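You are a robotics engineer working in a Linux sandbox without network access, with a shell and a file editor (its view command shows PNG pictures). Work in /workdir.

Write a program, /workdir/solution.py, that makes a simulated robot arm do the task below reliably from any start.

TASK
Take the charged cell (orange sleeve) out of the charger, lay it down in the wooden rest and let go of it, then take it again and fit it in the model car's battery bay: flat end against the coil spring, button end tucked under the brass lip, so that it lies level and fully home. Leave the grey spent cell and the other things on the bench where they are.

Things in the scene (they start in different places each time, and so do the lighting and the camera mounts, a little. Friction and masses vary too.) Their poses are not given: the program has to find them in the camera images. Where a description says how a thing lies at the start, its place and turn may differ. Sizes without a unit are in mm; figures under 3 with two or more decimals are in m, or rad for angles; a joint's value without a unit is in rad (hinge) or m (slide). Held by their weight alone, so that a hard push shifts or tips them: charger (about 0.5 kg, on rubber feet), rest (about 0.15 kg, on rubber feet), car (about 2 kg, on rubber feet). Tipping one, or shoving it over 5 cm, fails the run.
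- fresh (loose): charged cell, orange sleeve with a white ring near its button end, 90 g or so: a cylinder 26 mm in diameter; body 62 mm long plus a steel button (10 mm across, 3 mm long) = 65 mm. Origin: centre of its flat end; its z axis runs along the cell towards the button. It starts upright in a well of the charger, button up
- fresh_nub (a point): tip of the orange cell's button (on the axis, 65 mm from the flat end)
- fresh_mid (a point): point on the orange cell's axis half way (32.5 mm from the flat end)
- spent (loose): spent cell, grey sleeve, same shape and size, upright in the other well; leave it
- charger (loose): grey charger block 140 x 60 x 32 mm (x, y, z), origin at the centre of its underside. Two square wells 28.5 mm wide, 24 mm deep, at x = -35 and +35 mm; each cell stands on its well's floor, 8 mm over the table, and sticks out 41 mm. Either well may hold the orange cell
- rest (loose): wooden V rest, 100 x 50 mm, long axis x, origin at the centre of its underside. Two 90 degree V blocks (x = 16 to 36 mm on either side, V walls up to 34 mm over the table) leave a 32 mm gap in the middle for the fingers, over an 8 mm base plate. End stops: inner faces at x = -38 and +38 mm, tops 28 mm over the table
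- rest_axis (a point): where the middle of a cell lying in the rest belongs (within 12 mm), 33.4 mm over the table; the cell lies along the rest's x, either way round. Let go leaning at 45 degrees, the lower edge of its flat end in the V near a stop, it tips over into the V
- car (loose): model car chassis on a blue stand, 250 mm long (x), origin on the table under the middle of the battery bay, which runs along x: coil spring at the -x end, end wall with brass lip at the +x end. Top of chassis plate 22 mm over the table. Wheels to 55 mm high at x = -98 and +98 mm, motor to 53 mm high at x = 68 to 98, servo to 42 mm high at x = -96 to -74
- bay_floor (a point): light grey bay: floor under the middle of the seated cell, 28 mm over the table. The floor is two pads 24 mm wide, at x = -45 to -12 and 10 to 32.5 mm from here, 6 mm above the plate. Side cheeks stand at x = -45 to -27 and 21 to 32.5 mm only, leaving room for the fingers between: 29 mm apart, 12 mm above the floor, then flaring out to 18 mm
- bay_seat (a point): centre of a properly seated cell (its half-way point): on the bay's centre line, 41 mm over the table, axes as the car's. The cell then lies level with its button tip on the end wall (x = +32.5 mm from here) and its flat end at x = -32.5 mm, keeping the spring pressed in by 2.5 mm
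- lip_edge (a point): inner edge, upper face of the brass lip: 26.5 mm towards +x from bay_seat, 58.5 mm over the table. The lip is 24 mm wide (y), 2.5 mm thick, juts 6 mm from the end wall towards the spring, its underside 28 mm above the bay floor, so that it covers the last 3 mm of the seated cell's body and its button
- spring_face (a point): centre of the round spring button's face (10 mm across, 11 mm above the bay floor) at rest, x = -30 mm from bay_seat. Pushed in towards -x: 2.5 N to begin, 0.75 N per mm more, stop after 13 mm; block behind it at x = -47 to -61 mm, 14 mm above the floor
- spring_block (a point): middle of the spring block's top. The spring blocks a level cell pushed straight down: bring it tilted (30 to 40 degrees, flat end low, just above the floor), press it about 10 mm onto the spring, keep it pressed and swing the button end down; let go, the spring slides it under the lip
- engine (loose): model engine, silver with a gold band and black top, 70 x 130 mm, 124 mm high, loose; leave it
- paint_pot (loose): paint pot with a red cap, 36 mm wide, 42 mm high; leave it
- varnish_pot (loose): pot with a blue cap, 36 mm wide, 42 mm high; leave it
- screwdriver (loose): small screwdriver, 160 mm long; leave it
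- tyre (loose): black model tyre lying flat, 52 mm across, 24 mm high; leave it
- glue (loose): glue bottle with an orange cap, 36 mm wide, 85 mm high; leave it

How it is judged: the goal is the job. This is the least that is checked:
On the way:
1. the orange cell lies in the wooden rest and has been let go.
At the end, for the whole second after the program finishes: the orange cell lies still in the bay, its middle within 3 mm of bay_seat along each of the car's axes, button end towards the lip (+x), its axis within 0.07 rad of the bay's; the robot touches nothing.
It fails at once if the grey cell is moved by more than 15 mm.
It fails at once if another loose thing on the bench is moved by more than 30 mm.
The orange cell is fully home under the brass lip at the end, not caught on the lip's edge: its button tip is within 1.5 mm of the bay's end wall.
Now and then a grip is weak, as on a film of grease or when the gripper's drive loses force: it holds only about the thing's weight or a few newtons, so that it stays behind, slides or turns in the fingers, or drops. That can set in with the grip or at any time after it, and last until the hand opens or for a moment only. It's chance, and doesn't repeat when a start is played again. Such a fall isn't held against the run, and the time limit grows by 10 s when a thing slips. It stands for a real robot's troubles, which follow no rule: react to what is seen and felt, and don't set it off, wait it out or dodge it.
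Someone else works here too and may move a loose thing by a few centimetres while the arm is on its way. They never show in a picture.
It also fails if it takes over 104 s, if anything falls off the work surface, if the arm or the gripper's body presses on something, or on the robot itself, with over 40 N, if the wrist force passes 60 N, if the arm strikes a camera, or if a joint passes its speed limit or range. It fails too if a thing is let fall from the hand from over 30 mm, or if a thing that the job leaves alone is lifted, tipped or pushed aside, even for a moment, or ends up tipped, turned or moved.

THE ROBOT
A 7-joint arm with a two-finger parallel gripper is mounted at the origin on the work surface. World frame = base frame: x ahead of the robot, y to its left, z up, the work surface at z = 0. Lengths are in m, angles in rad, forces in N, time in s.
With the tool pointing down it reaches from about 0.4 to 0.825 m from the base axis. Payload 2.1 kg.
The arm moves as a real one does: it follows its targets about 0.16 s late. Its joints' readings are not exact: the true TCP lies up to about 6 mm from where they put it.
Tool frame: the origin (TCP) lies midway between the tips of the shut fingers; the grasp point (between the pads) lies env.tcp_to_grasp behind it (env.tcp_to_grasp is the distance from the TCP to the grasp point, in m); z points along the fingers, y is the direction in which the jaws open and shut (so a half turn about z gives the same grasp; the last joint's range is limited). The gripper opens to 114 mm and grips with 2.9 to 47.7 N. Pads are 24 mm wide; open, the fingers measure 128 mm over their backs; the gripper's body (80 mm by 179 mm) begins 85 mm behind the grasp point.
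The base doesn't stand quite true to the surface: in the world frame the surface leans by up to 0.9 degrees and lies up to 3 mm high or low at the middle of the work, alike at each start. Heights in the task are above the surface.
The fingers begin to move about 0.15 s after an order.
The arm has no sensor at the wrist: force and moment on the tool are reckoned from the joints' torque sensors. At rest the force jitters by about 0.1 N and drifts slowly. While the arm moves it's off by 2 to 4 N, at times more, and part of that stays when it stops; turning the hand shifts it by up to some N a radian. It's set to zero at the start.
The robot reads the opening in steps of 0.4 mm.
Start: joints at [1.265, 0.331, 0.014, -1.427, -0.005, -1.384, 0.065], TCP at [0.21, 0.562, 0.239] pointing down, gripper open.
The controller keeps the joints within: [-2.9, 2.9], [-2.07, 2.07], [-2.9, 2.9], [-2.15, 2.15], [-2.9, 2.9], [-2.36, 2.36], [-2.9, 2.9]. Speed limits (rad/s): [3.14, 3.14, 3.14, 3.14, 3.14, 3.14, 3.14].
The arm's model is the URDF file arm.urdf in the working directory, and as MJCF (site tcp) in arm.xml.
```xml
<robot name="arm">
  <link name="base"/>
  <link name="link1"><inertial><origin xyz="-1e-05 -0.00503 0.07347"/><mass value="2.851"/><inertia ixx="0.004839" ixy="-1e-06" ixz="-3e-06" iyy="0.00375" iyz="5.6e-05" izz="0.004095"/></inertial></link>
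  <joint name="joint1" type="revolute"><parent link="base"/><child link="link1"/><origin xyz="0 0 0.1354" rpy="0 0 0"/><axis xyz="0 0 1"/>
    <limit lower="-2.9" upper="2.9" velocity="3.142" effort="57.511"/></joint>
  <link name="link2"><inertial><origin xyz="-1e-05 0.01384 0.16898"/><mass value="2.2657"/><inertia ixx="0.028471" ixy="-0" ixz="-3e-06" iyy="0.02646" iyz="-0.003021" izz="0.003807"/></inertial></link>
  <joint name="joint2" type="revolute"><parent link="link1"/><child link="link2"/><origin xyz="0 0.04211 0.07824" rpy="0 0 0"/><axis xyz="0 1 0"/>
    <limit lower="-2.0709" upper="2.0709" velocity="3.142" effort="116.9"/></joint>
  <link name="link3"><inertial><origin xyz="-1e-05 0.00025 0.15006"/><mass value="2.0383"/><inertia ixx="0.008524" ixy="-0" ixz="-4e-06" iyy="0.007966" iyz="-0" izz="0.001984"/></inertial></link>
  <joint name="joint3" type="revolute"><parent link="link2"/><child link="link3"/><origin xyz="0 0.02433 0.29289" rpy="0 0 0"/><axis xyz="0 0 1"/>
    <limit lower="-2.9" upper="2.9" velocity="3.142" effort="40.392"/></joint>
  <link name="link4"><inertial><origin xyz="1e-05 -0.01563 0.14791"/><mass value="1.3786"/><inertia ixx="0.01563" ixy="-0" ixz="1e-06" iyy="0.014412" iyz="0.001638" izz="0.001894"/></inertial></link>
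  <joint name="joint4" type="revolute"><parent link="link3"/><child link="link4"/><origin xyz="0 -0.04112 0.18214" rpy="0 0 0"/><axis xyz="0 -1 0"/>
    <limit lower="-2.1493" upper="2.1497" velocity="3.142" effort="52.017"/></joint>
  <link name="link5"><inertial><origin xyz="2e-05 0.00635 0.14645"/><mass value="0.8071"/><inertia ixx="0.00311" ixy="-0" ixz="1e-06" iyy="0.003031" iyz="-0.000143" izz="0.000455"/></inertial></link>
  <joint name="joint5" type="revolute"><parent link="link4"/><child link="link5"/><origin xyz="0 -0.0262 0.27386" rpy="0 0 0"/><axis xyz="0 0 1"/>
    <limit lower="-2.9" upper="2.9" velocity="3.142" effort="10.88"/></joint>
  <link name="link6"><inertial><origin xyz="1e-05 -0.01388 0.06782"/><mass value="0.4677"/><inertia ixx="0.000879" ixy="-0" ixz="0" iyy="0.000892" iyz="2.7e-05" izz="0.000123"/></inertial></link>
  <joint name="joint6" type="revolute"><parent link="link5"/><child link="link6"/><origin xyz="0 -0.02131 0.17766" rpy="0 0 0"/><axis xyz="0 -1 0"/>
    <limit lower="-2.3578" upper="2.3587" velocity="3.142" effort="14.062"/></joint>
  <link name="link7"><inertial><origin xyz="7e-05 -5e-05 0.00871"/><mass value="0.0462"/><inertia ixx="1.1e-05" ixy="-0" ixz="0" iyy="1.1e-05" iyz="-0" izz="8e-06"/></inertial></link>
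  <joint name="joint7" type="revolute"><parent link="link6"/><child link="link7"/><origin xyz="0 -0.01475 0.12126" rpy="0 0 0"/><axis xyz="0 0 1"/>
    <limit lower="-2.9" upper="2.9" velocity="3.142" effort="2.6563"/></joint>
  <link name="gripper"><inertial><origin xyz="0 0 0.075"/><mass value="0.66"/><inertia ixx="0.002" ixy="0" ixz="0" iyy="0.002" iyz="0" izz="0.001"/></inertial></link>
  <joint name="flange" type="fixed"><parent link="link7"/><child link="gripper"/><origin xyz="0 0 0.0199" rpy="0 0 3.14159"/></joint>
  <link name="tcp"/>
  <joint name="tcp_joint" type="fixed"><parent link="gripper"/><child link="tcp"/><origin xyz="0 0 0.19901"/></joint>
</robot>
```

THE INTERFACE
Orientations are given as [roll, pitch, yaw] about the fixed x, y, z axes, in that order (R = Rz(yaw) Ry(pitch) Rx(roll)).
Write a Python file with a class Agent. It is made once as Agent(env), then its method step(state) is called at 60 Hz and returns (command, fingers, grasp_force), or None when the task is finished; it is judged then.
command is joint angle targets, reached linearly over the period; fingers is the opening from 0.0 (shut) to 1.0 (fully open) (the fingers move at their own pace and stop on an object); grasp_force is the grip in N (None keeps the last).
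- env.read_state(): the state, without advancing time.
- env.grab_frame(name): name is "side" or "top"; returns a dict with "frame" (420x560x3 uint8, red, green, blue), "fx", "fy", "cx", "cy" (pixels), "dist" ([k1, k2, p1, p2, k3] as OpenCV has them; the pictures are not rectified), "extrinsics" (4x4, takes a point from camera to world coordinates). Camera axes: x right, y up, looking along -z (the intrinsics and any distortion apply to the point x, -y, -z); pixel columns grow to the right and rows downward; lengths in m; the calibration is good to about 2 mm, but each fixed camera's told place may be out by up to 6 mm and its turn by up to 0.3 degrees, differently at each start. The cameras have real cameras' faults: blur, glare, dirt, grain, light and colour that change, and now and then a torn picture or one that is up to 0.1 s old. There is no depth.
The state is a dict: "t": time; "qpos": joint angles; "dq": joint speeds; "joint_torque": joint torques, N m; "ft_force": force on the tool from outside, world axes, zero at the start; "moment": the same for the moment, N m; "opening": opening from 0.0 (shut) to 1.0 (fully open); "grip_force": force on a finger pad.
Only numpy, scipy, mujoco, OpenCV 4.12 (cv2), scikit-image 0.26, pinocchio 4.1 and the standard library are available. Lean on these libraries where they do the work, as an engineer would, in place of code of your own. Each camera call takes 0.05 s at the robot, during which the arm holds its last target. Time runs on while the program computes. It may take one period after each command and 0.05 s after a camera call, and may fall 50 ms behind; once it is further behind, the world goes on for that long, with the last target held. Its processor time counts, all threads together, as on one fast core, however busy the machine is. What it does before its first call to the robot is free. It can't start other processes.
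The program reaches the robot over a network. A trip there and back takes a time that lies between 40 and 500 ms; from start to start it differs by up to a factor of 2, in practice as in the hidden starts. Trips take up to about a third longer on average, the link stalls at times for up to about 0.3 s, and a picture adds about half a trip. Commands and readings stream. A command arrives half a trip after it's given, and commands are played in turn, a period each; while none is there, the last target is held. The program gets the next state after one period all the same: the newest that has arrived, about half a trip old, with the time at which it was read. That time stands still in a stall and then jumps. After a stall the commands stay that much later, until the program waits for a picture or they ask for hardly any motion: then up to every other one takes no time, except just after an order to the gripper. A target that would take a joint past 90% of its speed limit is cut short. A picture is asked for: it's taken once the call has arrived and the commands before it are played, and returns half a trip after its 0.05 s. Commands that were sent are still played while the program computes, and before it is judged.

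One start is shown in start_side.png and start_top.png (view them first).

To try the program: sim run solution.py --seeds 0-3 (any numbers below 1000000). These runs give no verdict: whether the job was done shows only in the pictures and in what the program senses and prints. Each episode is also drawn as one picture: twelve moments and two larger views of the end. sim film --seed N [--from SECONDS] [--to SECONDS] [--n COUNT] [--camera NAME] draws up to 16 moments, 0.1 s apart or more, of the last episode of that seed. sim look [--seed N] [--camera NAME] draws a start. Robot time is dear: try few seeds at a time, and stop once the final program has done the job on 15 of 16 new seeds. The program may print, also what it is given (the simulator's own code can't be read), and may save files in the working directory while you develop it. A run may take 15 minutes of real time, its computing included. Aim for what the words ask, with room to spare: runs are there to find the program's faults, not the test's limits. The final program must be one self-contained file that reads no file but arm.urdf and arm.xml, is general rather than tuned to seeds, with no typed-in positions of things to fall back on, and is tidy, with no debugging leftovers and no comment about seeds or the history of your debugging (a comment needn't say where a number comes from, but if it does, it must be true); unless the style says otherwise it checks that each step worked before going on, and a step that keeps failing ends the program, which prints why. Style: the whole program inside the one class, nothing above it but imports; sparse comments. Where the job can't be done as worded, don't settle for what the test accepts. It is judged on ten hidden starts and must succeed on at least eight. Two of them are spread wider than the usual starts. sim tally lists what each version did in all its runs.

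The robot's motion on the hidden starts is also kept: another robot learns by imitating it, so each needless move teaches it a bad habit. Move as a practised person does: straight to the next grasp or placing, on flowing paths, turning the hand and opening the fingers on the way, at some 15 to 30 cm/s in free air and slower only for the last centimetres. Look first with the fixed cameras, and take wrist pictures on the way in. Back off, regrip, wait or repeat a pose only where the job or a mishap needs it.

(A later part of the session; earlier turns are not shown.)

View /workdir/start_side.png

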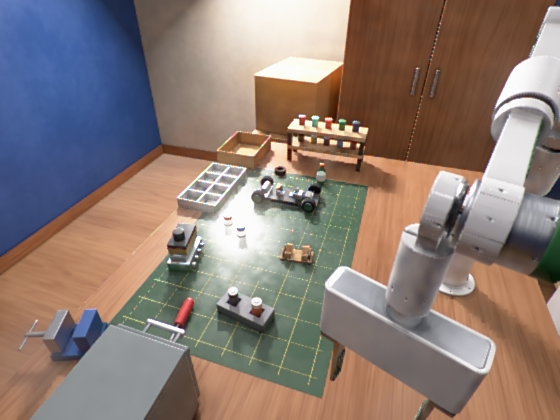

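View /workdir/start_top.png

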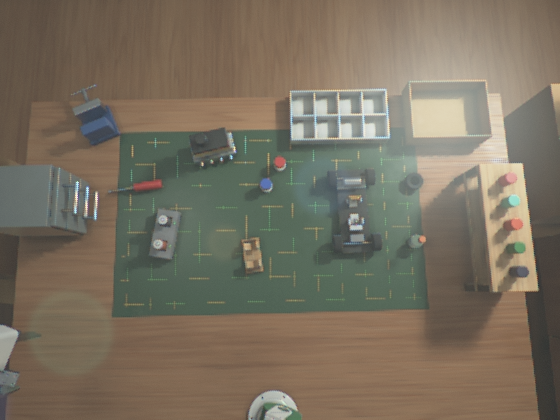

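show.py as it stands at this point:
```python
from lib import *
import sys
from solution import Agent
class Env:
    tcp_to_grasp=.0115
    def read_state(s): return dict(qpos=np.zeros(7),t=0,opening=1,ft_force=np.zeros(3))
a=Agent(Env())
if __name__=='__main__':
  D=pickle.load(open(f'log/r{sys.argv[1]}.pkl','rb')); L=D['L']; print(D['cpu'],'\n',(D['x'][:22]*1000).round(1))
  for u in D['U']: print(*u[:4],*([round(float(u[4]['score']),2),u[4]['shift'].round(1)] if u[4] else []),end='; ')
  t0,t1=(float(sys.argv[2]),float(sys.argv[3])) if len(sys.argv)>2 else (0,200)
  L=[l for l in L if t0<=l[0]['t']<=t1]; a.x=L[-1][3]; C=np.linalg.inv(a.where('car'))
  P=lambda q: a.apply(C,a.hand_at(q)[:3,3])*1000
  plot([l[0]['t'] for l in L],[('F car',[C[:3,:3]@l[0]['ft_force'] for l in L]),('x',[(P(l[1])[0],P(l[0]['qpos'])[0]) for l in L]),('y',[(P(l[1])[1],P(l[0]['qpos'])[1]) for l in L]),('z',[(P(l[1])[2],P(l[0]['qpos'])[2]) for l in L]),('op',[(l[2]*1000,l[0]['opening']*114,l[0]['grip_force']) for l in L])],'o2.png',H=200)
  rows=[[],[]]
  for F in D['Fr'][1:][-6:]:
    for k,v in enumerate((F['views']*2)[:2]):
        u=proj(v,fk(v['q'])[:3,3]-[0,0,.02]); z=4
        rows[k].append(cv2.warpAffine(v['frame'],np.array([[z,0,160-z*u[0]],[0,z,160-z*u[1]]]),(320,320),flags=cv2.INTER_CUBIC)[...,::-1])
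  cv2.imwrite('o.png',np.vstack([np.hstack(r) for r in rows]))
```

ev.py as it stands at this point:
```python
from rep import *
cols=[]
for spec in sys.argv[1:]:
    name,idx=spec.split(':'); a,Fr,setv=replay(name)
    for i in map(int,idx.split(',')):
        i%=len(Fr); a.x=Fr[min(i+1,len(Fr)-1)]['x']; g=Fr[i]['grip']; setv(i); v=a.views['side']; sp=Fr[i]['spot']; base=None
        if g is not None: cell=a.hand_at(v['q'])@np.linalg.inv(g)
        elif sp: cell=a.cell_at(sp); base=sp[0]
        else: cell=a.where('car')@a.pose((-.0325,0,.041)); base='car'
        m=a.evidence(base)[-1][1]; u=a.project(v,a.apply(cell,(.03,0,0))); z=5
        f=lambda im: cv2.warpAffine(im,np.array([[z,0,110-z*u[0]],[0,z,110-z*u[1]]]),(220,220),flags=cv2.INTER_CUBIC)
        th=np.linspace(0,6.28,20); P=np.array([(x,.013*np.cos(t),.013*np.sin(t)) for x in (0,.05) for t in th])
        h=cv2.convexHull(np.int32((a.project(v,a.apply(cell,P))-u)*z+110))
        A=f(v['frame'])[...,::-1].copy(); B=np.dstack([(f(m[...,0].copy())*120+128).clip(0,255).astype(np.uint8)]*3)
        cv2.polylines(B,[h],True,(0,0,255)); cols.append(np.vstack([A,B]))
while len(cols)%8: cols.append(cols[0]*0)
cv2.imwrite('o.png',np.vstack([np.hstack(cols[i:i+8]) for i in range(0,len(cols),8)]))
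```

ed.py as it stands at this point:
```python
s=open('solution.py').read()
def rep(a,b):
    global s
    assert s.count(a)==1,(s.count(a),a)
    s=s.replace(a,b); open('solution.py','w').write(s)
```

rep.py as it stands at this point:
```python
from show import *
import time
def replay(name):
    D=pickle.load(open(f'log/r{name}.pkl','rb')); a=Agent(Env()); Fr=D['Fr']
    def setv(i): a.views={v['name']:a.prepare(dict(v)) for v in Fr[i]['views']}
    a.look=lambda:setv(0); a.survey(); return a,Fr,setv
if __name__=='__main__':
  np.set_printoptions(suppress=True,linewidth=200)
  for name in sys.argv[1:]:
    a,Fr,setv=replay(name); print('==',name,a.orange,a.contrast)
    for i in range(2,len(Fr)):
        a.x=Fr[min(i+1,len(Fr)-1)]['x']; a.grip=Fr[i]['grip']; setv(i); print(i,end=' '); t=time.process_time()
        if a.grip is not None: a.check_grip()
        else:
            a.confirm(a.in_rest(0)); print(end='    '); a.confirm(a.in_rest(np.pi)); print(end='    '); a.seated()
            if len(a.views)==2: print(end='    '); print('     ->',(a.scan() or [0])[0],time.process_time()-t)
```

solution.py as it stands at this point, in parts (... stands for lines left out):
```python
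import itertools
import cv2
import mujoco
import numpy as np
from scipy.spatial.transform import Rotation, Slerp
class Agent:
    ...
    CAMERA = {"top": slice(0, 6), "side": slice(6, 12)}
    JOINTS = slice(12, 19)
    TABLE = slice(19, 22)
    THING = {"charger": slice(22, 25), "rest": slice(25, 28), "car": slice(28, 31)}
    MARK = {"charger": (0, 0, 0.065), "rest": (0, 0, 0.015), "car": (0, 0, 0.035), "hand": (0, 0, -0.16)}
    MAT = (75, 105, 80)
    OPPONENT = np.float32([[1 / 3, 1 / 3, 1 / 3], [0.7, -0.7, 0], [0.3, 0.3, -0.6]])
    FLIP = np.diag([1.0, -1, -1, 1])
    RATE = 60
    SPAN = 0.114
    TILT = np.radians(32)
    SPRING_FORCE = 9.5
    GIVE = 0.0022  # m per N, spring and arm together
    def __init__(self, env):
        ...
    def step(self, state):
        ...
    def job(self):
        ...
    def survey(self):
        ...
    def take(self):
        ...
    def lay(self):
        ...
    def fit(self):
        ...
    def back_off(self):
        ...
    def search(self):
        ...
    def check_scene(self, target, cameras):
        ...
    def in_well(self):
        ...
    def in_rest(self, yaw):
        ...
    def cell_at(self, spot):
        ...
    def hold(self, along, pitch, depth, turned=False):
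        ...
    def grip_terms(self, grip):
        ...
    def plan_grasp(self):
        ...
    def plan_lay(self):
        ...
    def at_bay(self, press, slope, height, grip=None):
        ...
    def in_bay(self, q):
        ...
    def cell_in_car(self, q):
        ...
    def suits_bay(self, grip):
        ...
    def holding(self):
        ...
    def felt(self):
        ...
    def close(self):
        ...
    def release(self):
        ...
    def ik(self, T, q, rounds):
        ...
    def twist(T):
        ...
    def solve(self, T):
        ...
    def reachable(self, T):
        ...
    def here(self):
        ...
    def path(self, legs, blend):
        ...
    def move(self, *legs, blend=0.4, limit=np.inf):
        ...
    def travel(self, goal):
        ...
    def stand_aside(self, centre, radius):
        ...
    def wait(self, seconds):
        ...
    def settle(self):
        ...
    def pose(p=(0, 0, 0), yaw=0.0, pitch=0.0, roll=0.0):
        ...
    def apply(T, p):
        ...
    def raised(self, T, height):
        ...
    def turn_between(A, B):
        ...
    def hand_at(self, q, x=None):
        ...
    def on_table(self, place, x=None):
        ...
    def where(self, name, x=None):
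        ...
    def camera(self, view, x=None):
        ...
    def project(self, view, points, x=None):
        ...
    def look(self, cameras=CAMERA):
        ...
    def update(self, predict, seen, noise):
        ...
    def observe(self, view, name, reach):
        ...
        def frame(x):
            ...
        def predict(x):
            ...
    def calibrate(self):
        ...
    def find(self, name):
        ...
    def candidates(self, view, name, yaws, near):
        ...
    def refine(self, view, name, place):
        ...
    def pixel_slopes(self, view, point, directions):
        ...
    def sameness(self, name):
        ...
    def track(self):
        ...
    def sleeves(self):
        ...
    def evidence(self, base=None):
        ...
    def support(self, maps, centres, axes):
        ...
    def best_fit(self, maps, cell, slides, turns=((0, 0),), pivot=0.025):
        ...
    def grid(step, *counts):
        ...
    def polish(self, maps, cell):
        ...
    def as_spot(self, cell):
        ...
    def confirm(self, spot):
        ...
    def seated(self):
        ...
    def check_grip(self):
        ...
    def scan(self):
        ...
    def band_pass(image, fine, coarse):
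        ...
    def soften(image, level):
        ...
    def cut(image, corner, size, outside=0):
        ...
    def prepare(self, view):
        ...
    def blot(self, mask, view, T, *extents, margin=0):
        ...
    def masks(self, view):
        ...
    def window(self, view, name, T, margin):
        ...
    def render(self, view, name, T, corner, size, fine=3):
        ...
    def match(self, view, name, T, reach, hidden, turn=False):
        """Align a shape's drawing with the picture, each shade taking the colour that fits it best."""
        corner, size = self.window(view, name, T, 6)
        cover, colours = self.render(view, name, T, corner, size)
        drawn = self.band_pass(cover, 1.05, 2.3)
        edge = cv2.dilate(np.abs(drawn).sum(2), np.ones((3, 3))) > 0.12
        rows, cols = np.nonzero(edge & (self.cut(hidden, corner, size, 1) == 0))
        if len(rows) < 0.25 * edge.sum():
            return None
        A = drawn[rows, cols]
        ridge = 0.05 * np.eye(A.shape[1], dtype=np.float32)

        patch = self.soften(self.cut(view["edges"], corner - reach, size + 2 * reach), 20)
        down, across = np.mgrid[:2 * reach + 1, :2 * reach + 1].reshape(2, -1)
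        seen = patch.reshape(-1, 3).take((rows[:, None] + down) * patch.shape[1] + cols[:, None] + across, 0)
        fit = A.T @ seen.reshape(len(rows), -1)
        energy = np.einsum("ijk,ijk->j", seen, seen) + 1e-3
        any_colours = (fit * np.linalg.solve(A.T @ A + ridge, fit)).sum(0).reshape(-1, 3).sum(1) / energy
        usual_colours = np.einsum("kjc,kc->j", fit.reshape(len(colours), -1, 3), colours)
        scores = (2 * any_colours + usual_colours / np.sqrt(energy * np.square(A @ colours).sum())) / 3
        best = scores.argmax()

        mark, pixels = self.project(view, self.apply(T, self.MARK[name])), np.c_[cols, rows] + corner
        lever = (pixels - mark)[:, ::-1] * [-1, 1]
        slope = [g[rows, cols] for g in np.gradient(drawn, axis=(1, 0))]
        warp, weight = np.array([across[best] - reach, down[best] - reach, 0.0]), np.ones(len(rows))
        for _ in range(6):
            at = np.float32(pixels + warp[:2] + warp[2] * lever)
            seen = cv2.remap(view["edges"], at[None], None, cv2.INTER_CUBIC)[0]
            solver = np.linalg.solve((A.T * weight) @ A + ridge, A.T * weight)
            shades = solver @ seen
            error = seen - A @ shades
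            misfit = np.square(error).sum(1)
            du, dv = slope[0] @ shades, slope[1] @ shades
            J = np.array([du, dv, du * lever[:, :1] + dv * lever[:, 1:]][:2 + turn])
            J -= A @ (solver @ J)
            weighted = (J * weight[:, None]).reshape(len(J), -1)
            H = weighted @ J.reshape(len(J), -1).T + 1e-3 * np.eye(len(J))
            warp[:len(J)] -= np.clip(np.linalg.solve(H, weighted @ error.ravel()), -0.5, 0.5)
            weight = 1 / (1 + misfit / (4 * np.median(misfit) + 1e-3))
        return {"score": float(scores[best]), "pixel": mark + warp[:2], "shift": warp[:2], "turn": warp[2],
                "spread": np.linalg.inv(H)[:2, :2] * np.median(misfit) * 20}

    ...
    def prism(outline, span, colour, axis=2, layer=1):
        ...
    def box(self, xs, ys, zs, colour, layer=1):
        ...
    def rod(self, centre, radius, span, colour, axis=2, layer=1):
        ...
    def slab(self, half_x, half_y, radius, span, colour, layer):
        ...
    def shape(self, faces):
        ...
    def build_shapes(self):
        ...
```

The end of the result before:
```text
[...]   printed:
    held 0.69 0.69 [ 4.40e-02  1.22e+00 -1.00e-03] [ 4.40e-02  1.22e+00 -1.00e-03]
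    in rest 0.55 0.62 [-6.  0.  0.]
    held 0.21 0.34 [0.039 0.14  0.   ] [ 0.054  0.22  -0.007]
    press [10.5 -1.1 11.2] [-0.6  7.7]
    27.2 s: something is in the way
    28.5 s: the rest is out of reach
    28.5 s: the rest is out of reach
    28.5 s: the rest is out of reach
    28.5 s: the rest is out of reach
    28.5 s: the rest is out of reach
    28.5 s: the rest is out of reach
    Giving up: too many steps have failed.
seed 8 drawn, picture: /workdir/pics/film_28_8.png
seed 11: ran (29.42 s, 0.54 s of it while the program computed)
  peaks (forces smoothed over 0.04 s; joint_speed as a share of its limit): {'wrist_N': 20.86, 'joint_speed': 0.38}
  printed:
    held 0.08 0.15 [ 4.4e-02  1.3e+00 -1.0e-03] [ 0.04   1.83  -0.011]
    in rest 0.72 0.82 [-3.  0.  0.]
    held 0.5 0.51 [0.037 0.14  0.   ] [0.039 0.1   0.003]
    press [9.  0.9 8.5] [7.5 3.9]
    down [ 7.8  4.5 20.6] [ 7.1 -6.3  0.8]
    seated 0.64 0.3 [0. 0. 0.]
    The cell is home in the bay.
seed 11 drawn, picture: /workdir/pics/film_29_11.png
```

```bash
cd /workdir; export OMP_NUM_THREADS=1 OPENBLAS_NUM_THREADS=1; for s in 11 8 7; do python show.py $s 18 28 | cut -c1-1100; echo; cp o2.png o2_$s.png; done; python ev.py 7:2,3,4,5,7 8:2,3,4 11:2,3,4,5 3:2,3,4,5;  python -c "
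import cv2,numpy as np
cv2.imwrite('o2.png',np.vstack([cv2.imread(f'o2_{s}.png')[:800] for s in (7,8,11)])[::4*1//4])"
```

View /workdir/o.png

View /workdir/o2.png

```text
[(0.0, 0.8), (4.1, 0.15), (9.8, 0.11), (13.9, 0.06), (18.9, 0.11)] 
 [ 3.8  0.8  1.2  1.  -2.7 -0.7 -2.9  3.7 -2.1 -0.6  0.9 -1.9  1.  -2.4
 -1.9 -4.5 -0.2 -3.9 -0.  -0.8 -9.  -2.1]
0 top charger True 0.75 [-0. -0.]; 0 side charger True 0.62 [-4.2 -0.8]; 0 top rest True 0.75 [-0.  0.]; 0 side rest True 0.39 [ 0.  -2.1]; 0 top car True 0.66 [-0.  0.]; 0 side car True 0.49 [-0.1  1.9]; 1 top hand True 0.45 [1.6 1.2]; 1 side hand True 0.44 [ 0.2 -0.7]; 1 same charger [0.4, 0.38]; 1 same rest [0.35, 1.0]; 1 same car [0.51, 1.0]; 2 top hand True 0.6 [-0.9 -0.5]; 2 side hand True 0.64 [ 0.4 -0.2]; 2 same rest [0.3, 0.27]; 2 same car [0.47, 1.0]; 3 side hand True 0.53 [0.3 0.2]; 3 same rest [0.44, 0.0]; 3 same car [0.5, 0.0]; 4 top hand True 0.73 [-0.1  0.2]; 4 side hand True 0.54 [-0.2  0.8]; 4 same rest [0.2, 1.0]; 4 same car [0.43, 0.55]; 

[(0.0, 0.8), (3.2, 0.15), (8.8, 0.12), (11.7, 0.22), (16.9, 0.07), (21.9, 0.14)] 
 [ 1.1  1.8  3.3  0.6 -0.2  1.8  4.8  0.3 -3.1  2.4 -1.8  0.6 -0.7 -5.9
  1.9 -0.1 -2.  -2.5  0.  -2.1 -1.   7.1]
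0 top charger True 0.76 [-0.  0.]; 0 side charger True 0.68 [1.9 0.1]; 0 top rest True 0.72 [-0. -0.]; 0 side rest False 0.21 [-0.   1.1]; 0 top car True 0.55 [0. 0.]; 0 side car True 0.38 [-0.2 -0. ]; 1 top hand True 0.6 [1.5 1.6]; 1 side hand False 0.2 [2.1 2. ]; 1 same charger [0.42, 0.52]; 1 same rest [0.42, 1.0]; 1 same car [0.49, 1.0]; 2 top hand True 0.69 [ 0.9 -0.1]; 2 side hand False 0.09 [ 1.2 -0.4]; 2 same rest [-0.74, 0.0]; 2 same car [0.48, 1.0]; 3 top rest True 0.71 [-0.  0.]; 3 side rest False 0.22 [0.1 1.2]; 4 side hand False 0.16 [ 0.2 -0.5]; 4 same rest [0.38, 0.0]; 4 same car [0.43, 0.0]; 5 top hand True 0.56 [-1.2  0. ]; 5 side hand True 0.28 [ 0.6 -3.9]; 5 same rest [0.2, 1.0]; 5 same car [0.44, 0.61]; 

[(0.0, 0.66), (4.0, 0.12), (9.6, 0.08), (13.3, 0.05), (18.3, 0.11), (26.4, 0.03), (27.6, 0.36), (30.9, 0.31), (34.1, 0.07), (39.0, 0.34), (42.3, 0.25), (45.5, 0.09), (50.9, 0.24), (52.9, 0.11), (56.3, 1.06), (63.2, 0.13)] 
 [ 2.1  2.4  3.2  1.  -0.4 -0.4  0.  -2.2  0.7 -0.8  0.5 -0.3  0.8 -1.2
 -1.2 -2.8  1.4 -2.6  0.  -0.9  9.7  1.9]
0 top charger True 0.79 [-0.1  0. ]; 0 side charger True 0.58 [-2.   1.6]; 0 top rest True 0.76 [-0. -0.]; 0 side rest True 0.28 [0.1 1.9]; 0 top car True 0.54 [-0.  0.]; 0 side car False 0.32 [ 0.3 -3. ]; 1 top hand True 0.6 [1.2 1.2]; 1 side hand False 0.14 [ 0.8 -1.3]; 1 same charger [0.41, 0.14]; 1 same rest [0.46, 1.0]; 1 same car [0.47, 1.0]; 2 top hand True 0.69 [-0.9 -0.2]; 2 side hand False 0.26 [ 0.  -2.6]; 2 same rest [0.36, 0.34]; 2 same car [0.48, 1.0]; 3 side hand False 0.14 [-1.3 -9.5]; 3 same rest [0.43, 0.0]; 3 same car [0.51, 0.0]; 4 top hand True 0.73 [0.1 0.2]; 4 side hand False 0.22 [-0.1 -1.2]; 4 same rest [0.1, 1.0]; 4 same car [0.43, 0.51]; 6 same rest [0.21, 1.0]; 6 same car [0.21, 0.08]; 7 same rest [0.22, 0.78]; 7 same car [0.2, 1.0]; 8 top hand True 0.65 [0.2 0.2]; 8 side hand False 0.22 [-0.9 -1.8]; 8 same rest [0.2, 1.0]; 8 same car [0.22, 0.12]; 9 same rest [0.19, 1.0]; 9 same car [0.21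, 0.14]; 10 same rest [0.22, 0.77]; 10 same car [0.2, 1.0]; 11 top hand True 0.67 [0.1 0.1]; 11 side hand False 0.21 [-1.2 -1.8]; 11 same rest [0.2, 1.0]; 11 same car [0.
```

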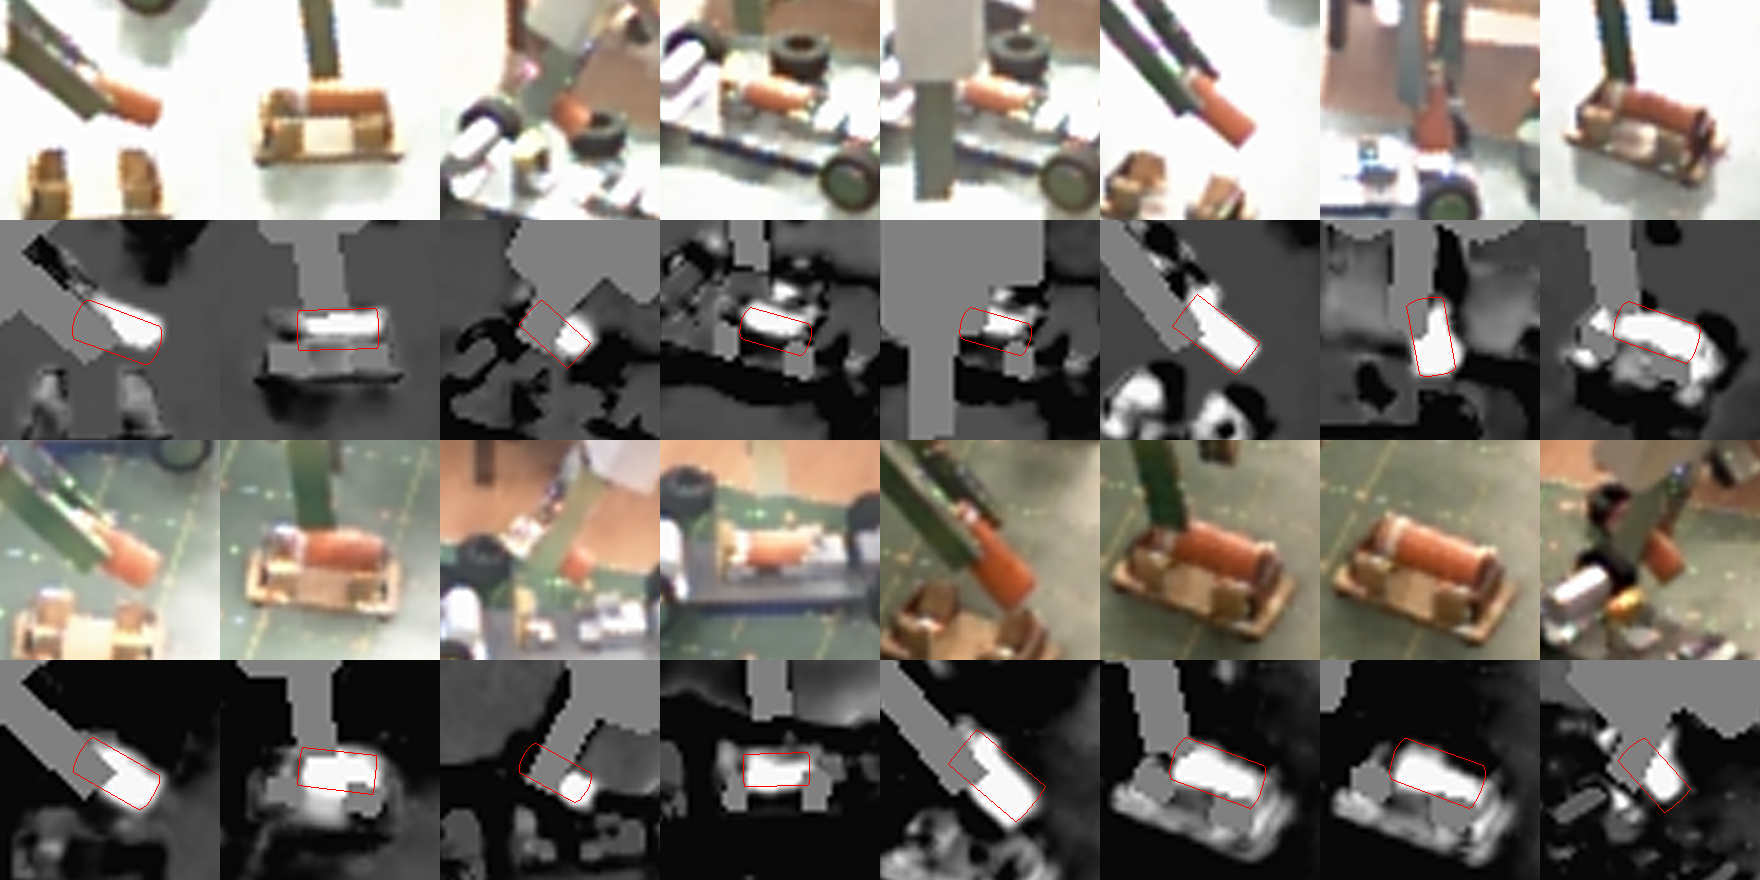

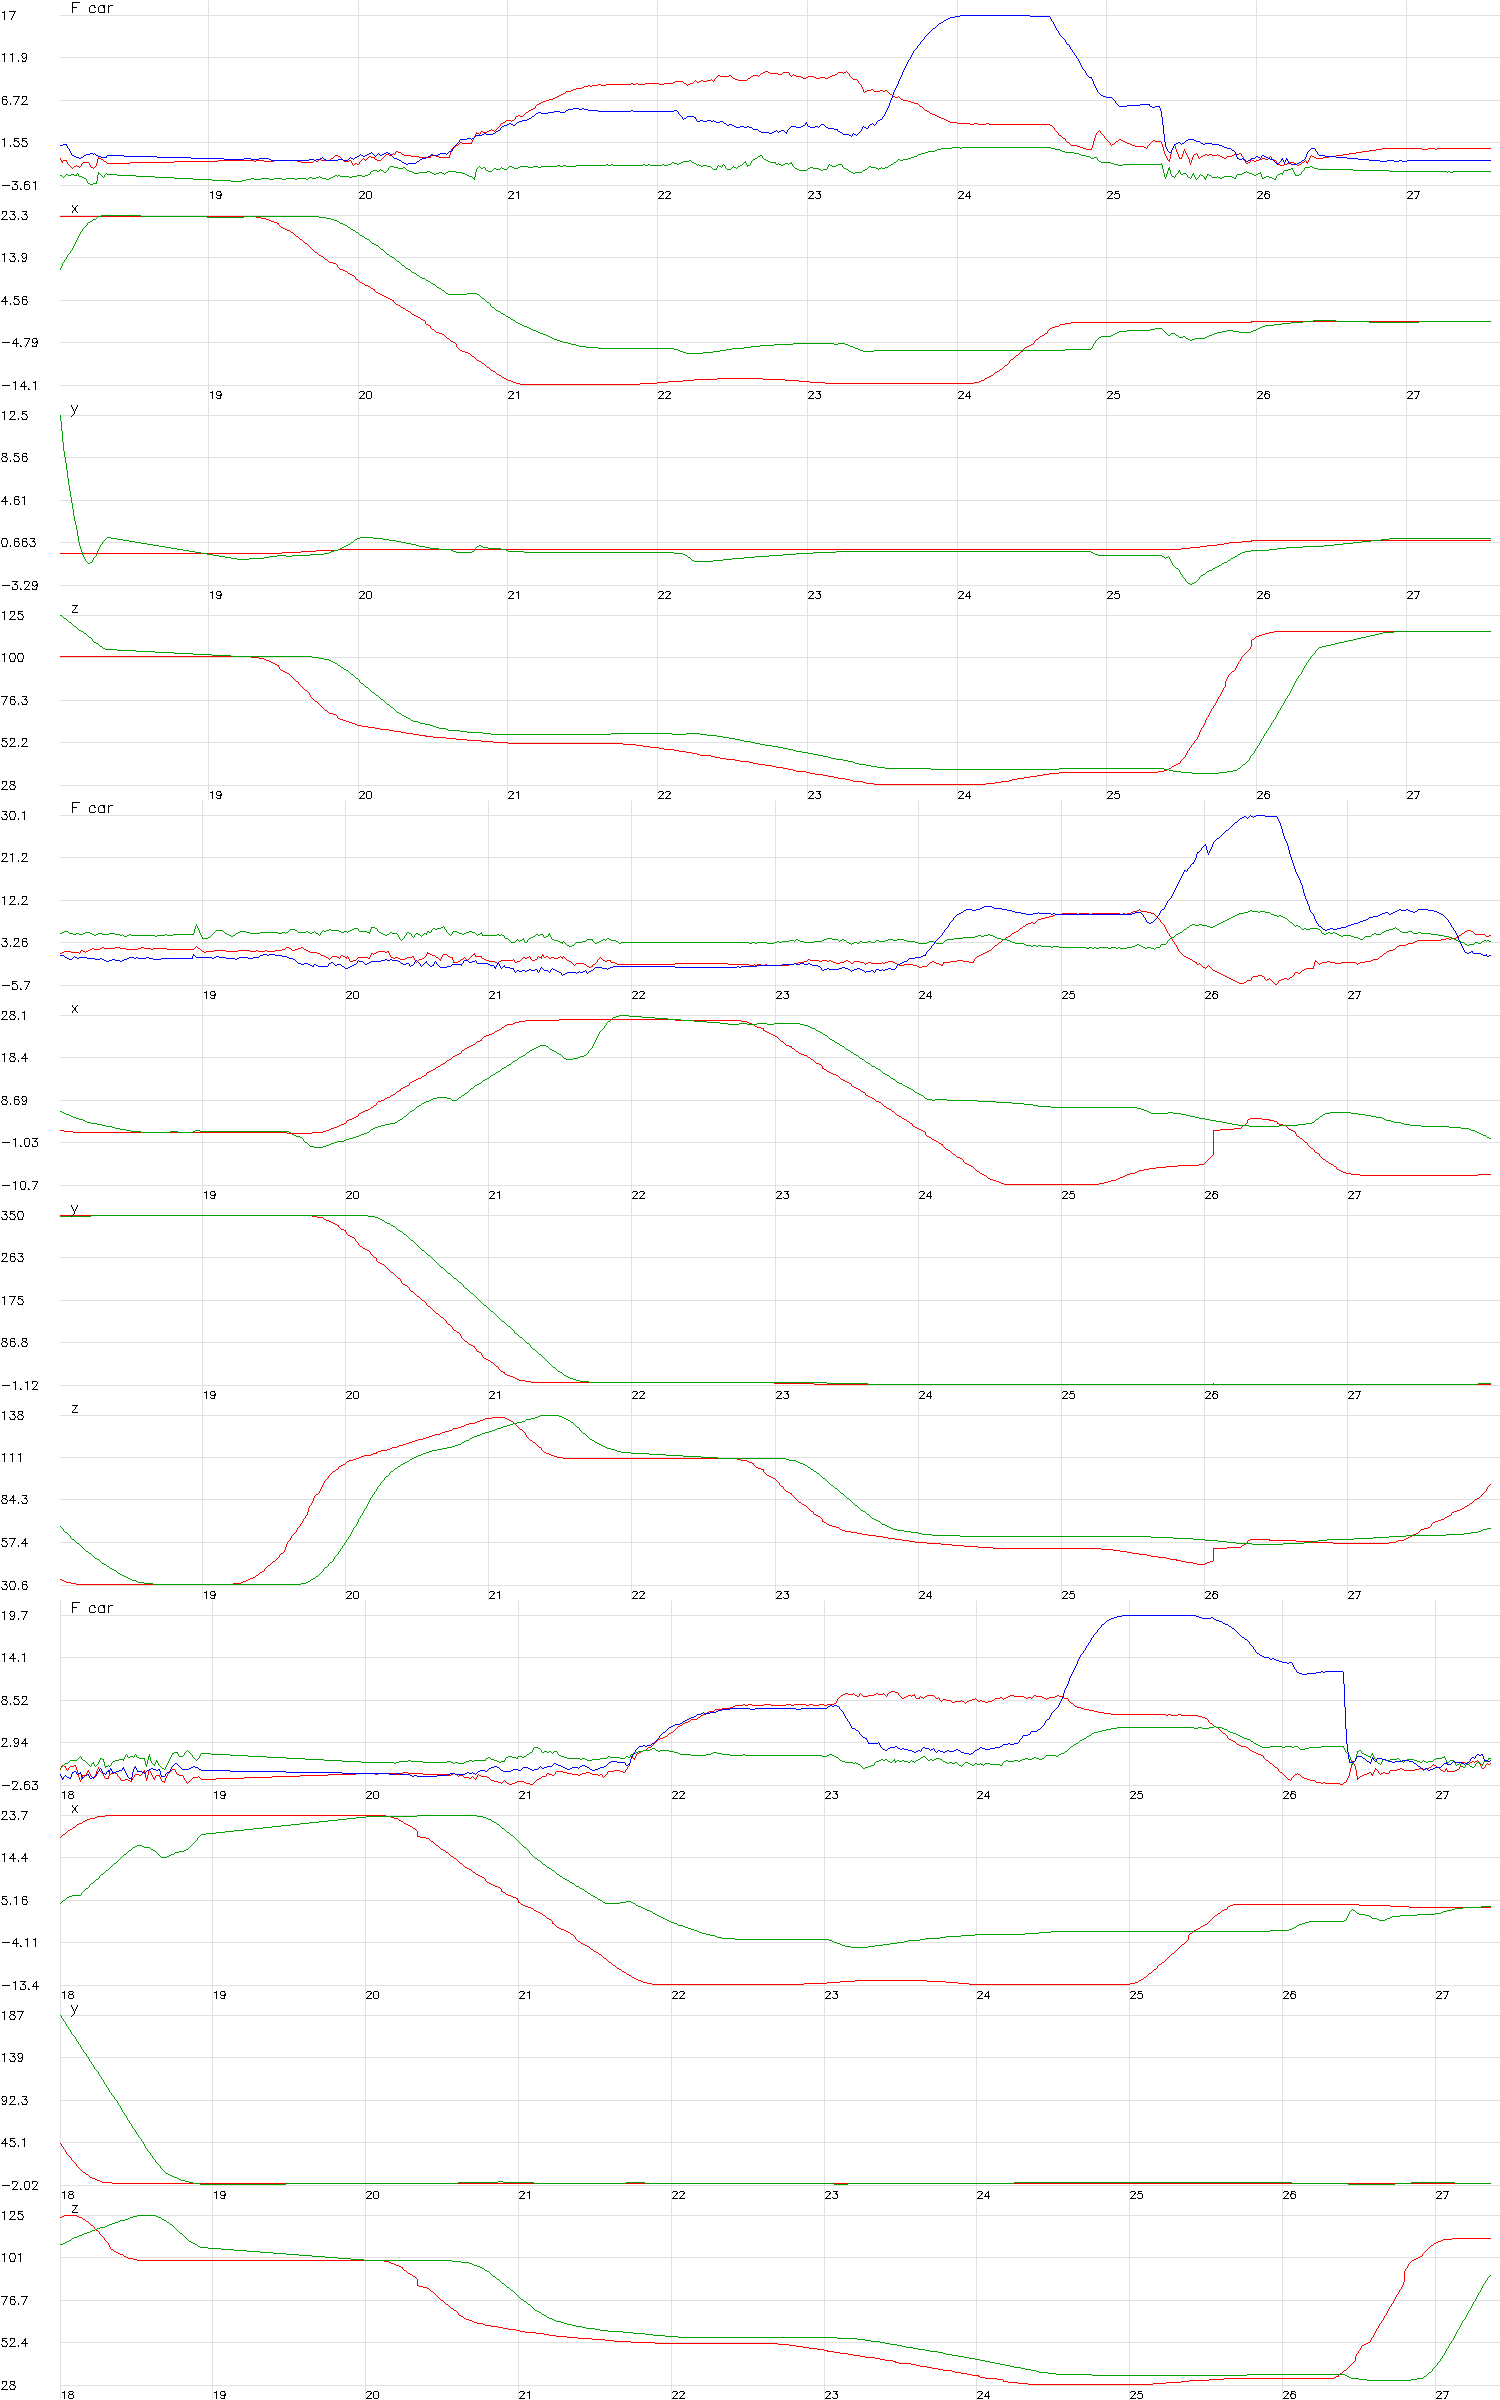

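```bash
cd /workdir; export OMP_NUM_THREADS=1 OPENBLAS_NUM_THREADS=1; python - <<'E'
from ed import *
rep('''        scores = (2 * any_colours + usual_colours / np.sqrt(energy * np.square(A @ colours).sum())) / 3
''','''        trust = 0.33 if view["name"] == "top" else self.TR  # glare can turn the side view's contrasts round
        scores = (1 - trust) * any_colours + trust * usual_colours / np.sqrt(energy * np.square(A @ colours).sum())
''')
rep("    RATE = 60\n","    RATE = 60\n    TR = 0.0\n")
E
cat > bm.py <<'E'
from rep import *
np.set_printoptions(suppress=True,linewidth=220)
def change(v,f):
    d=cv2.GaussianBlur(v['colour']-f['colour']*np.median(v['colour'][::4,::4,0]/(f['colour'][::4,::4,0]+1)),(0,0),1.0); d=np.square(d).sum(2)
    return d/(d+max(100,6*np.median(d[::4,::4])))
ims=[]
for name in sys.argv[1:]:
    a,Fr,setv=replay(name); print('==',name)
    for i in range(1,min(len(Fr),6)):
        setv(i)
        if 'top' in a.views: a.observe(a.views['top'],'hand',7)
        v=a.views['side']; T=a.hand_at(v['q']); c=change(v,a.opening_views['side']); e=v['edges']; out=''
        g=cv2.GaussianBlur(cv2.dilate(c,np.ones((3,3))),(0,0),1)[...,None]
        ch=a.band_pass(c,.6,2.2)*60
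        for k,(tr,E) in enumerate(((.33,e),(0,e),(0,e*g),(0,np.dstack([e[...,0]*g[...,0],e[...,1]*g[...,0],ch])))):
            a.TR=tr; m=a.match(dict(v,edges=E),'hand',T,5,v['arm']); out+='%.2f %-14s| '%(m['score'],m['shift'].round(1))
        print(i,out)
        if name in('7','8','10c'):
            cc=m['pixel'].astype(int)-55
            cov,_=a.render(v,'hand',T,cc-m['shift'],np.array([110,110])); im=a.cut(v['frame'],cc,(110,110)).copy()
            im=cv2.resize(im,None,fx=3,fy=3,interpolation=cv2.INTER_CUBIC); L=cv2.resize(cov,None,fx=3,fy=3).argmax(2)
            im[((L!=np.roll(L,1,0))|(L!=np.roll(L,1,1)))&(np.indices(L.shape).sum(0)%6<3)]=(255,0,0); ims.append(np.vstack([im[...,::-1],np.dstack([cv2.resize(np.uint8(255*a.cut(c,cc,(110,110))),None,fx=3,fy=3)]*3)]))
cv2.imwrite('o.png',np.vstack([np.hstack(ims[i:i+5]) for i in (0,5)]))
E
python bm.py 7 8 10c 3 9 13c
```

View /workdir/o.png

```text
== 7
1 0.14 [ 0.8 -1.4]   | 0.24 [ 0.8 -1.4]   | 0.23 [ 0.8 -1.1]   | 0.19 [ 0.4 -1.3]   | 
2 0.27 [ 0.1 -2.9]   | 0.44 [ 0.1 -2.9]   | 0.46 [-0.  -3.1]   | 0.36 [ 0.2 -2.6]   | 
3 0.13 [ 1. -2.]     | 0.20 [ 1. -2.]     | 0.23 [ 0.9 -2. ]   | 0.22 [ 0.7 -2. ]   | 
4 0.22 [-0.1 -1.2]   | 0.21 [-0.1 -1.2]   | 0.26 [-0.1 -1.2]   | 0.23 [-0.4 -1.7]   | 
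5 0.18 [ 0.  -2.2]   | 0.23 [-0.  -2.1]   | 0.28 [ 0. -2.]     | 0.30 [-0.1 -2. ]   | 
== 8
1 0.20 [2.1 1.6]     | 0.25 [-0.5 -2.3]   | 0.24 [-0.6 -2.2]   | 0.23 [-0.7 -2.2]   | 
2 0.10 [ 3.2 -6. ]   | 0.16 [ 1.1 -0.8]   | 0.17 [ 1.1 -0.8]   | 0.15 [ 0.9 -0.9]   | 
3 0.25 [-0.1 -1. ]   | 0.29 [-0.1 -1. ]   | 0.36 [-0.1 -1. ]   | 0.34 [-0.2 -1. ]   | 
4 0.16 [-0.1 -0.9]   | 0.23 [-0.1 -0.9]   | 0.24 [-0.1 -0.8]   | 0.19 [-0.1 -0.9]   | 
5 0.29 [ 0.3 -4.2]   | 0.27 [ 0.3 -4.2]   | 0.29 [ 0.5 -3.9]   | 0.26 [ 0.2 -3.2]   | 
== 10c
1 0.21 [ 0.  -0.2]   | 0.40 [ 0.  -0.2]   | 0.46 [ 0.1 -0.3]   | 0.35 [ 0.1 -0.5]   | 
2 0.34 [ 0.5 -0.1]   | 0.33 [ 0.5 -0.1]   | 0.29 [ 0.5 -0. ]   | 0.21 [ 0.6 -0.3]   | 
3 0.25 [ 0.5 -1.8]   | 0.25 [ 0.5 -1.8]   | 0.28 [ 0.4 -1.8]   | 0.26 [ 0.3 -1.2]   | 
4 0.15 [ 0.4 -0.1]   | 0.34 [ 0.4 -0. ]   | 0.34 [0.2 0. ]     | 0.33 [0.5 0. ]     | 
5 0.11 [-3.1  1.1]   | 0.28 [0.3 0.3]     | 0.26 [0.4 0.3]     | 0.23 [0.  0.3]     | 
== 3
1 0.26 [0.1 0.8]     | 0.43 [0.2 1. ]     | 0.44 [0.1 1. ]     | 0.36 [0.1 1. ]     | 
2 0.37 [ 1. -1.]     | 0.34 [ 1. -1.]     | 0.38 [ 1.  -0.9]   | 0.36 [ 1.  -1.1]   | 
3 0.31 [0.8 0.4]     | 0.33 [0.8 0.4]     | 0.35 [0.8 0.4]     | 0.31 [0.8 0.4]     | 
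4 0.41 [ 0.6 -0.1]   | 0.38 [0.6 0. ]     | 0.40 [0.6 0. ]     | 0.35 [0.6 0. ]     | 
5 0.23 [-0.3  0.2]   | 0.40 [-0.3  0.2]   | 0.47 [-0.3  0.1]   | 0.41 [-0.4  0.1]   | 
== 9
1 0.53 [-0.1  1.1]   | 0.56 [-0.1  1.1]   | 0.57 [-0.1  1.2]   | 0.45 [-0.3  1.1]   | 
2 0.49 [ 0.4 -0. ]   | 0.46 [ 0.4 -0. ]   | 0.49 [ 0.4 -0. ]   | 0.45 [0.4 0. ]     | 
3 0.39 [-1.   1.1]   | 0.38 [-1.   1.1]   | 0.38 [-1.1  1.2]   | 0.33 [-1.   1.2]   | 
4 0.45 [-0.3  1.1]   | 0.39 [-0.3  1.1]   | 0.39 [-0.4  1.2]   | 0.37 [-0.4  1.1]   | 
5 0.28 [-0.9  1. ]   | 0.31 [-0.9  1. ]   | 0.35 [-0.8  1.1]   | 0.31 [-1.   1.1]   | 
== 13c
1 0.54 [-0.2  0.2]   | 0.60 [-0.2  0.2]   | 0.61 [-0.2  0.1]   | 0.51 [-0.3  0.1]   | 
2 0.53 [-0.1 -0.1]   | 0.50 [-0.1 -0.1]   | 0.52 [-0.1 -0.1]   | 0.47 [-0.  -0.1]   | 
3 0.52 [-0.1 -0.9]   | 0.53 [-0.1 -0.9]   | 0.57 [-0.1 -0.9]   | 0.52 [-0.1 -0.8]   | 
4 0.43 [-0.2  0.2]   | 0.42 [-0.2  0.2]   | 0.45 [-0.3  0.2]   | 0.39 [-0.3  0.2]   | 
5 0.43 [-1.1  0.2]   | 0.52 [-1.1  0.2]   | 0.56 [-1.   0.2]   | 0.51 [-1.1  0.3]   |
```

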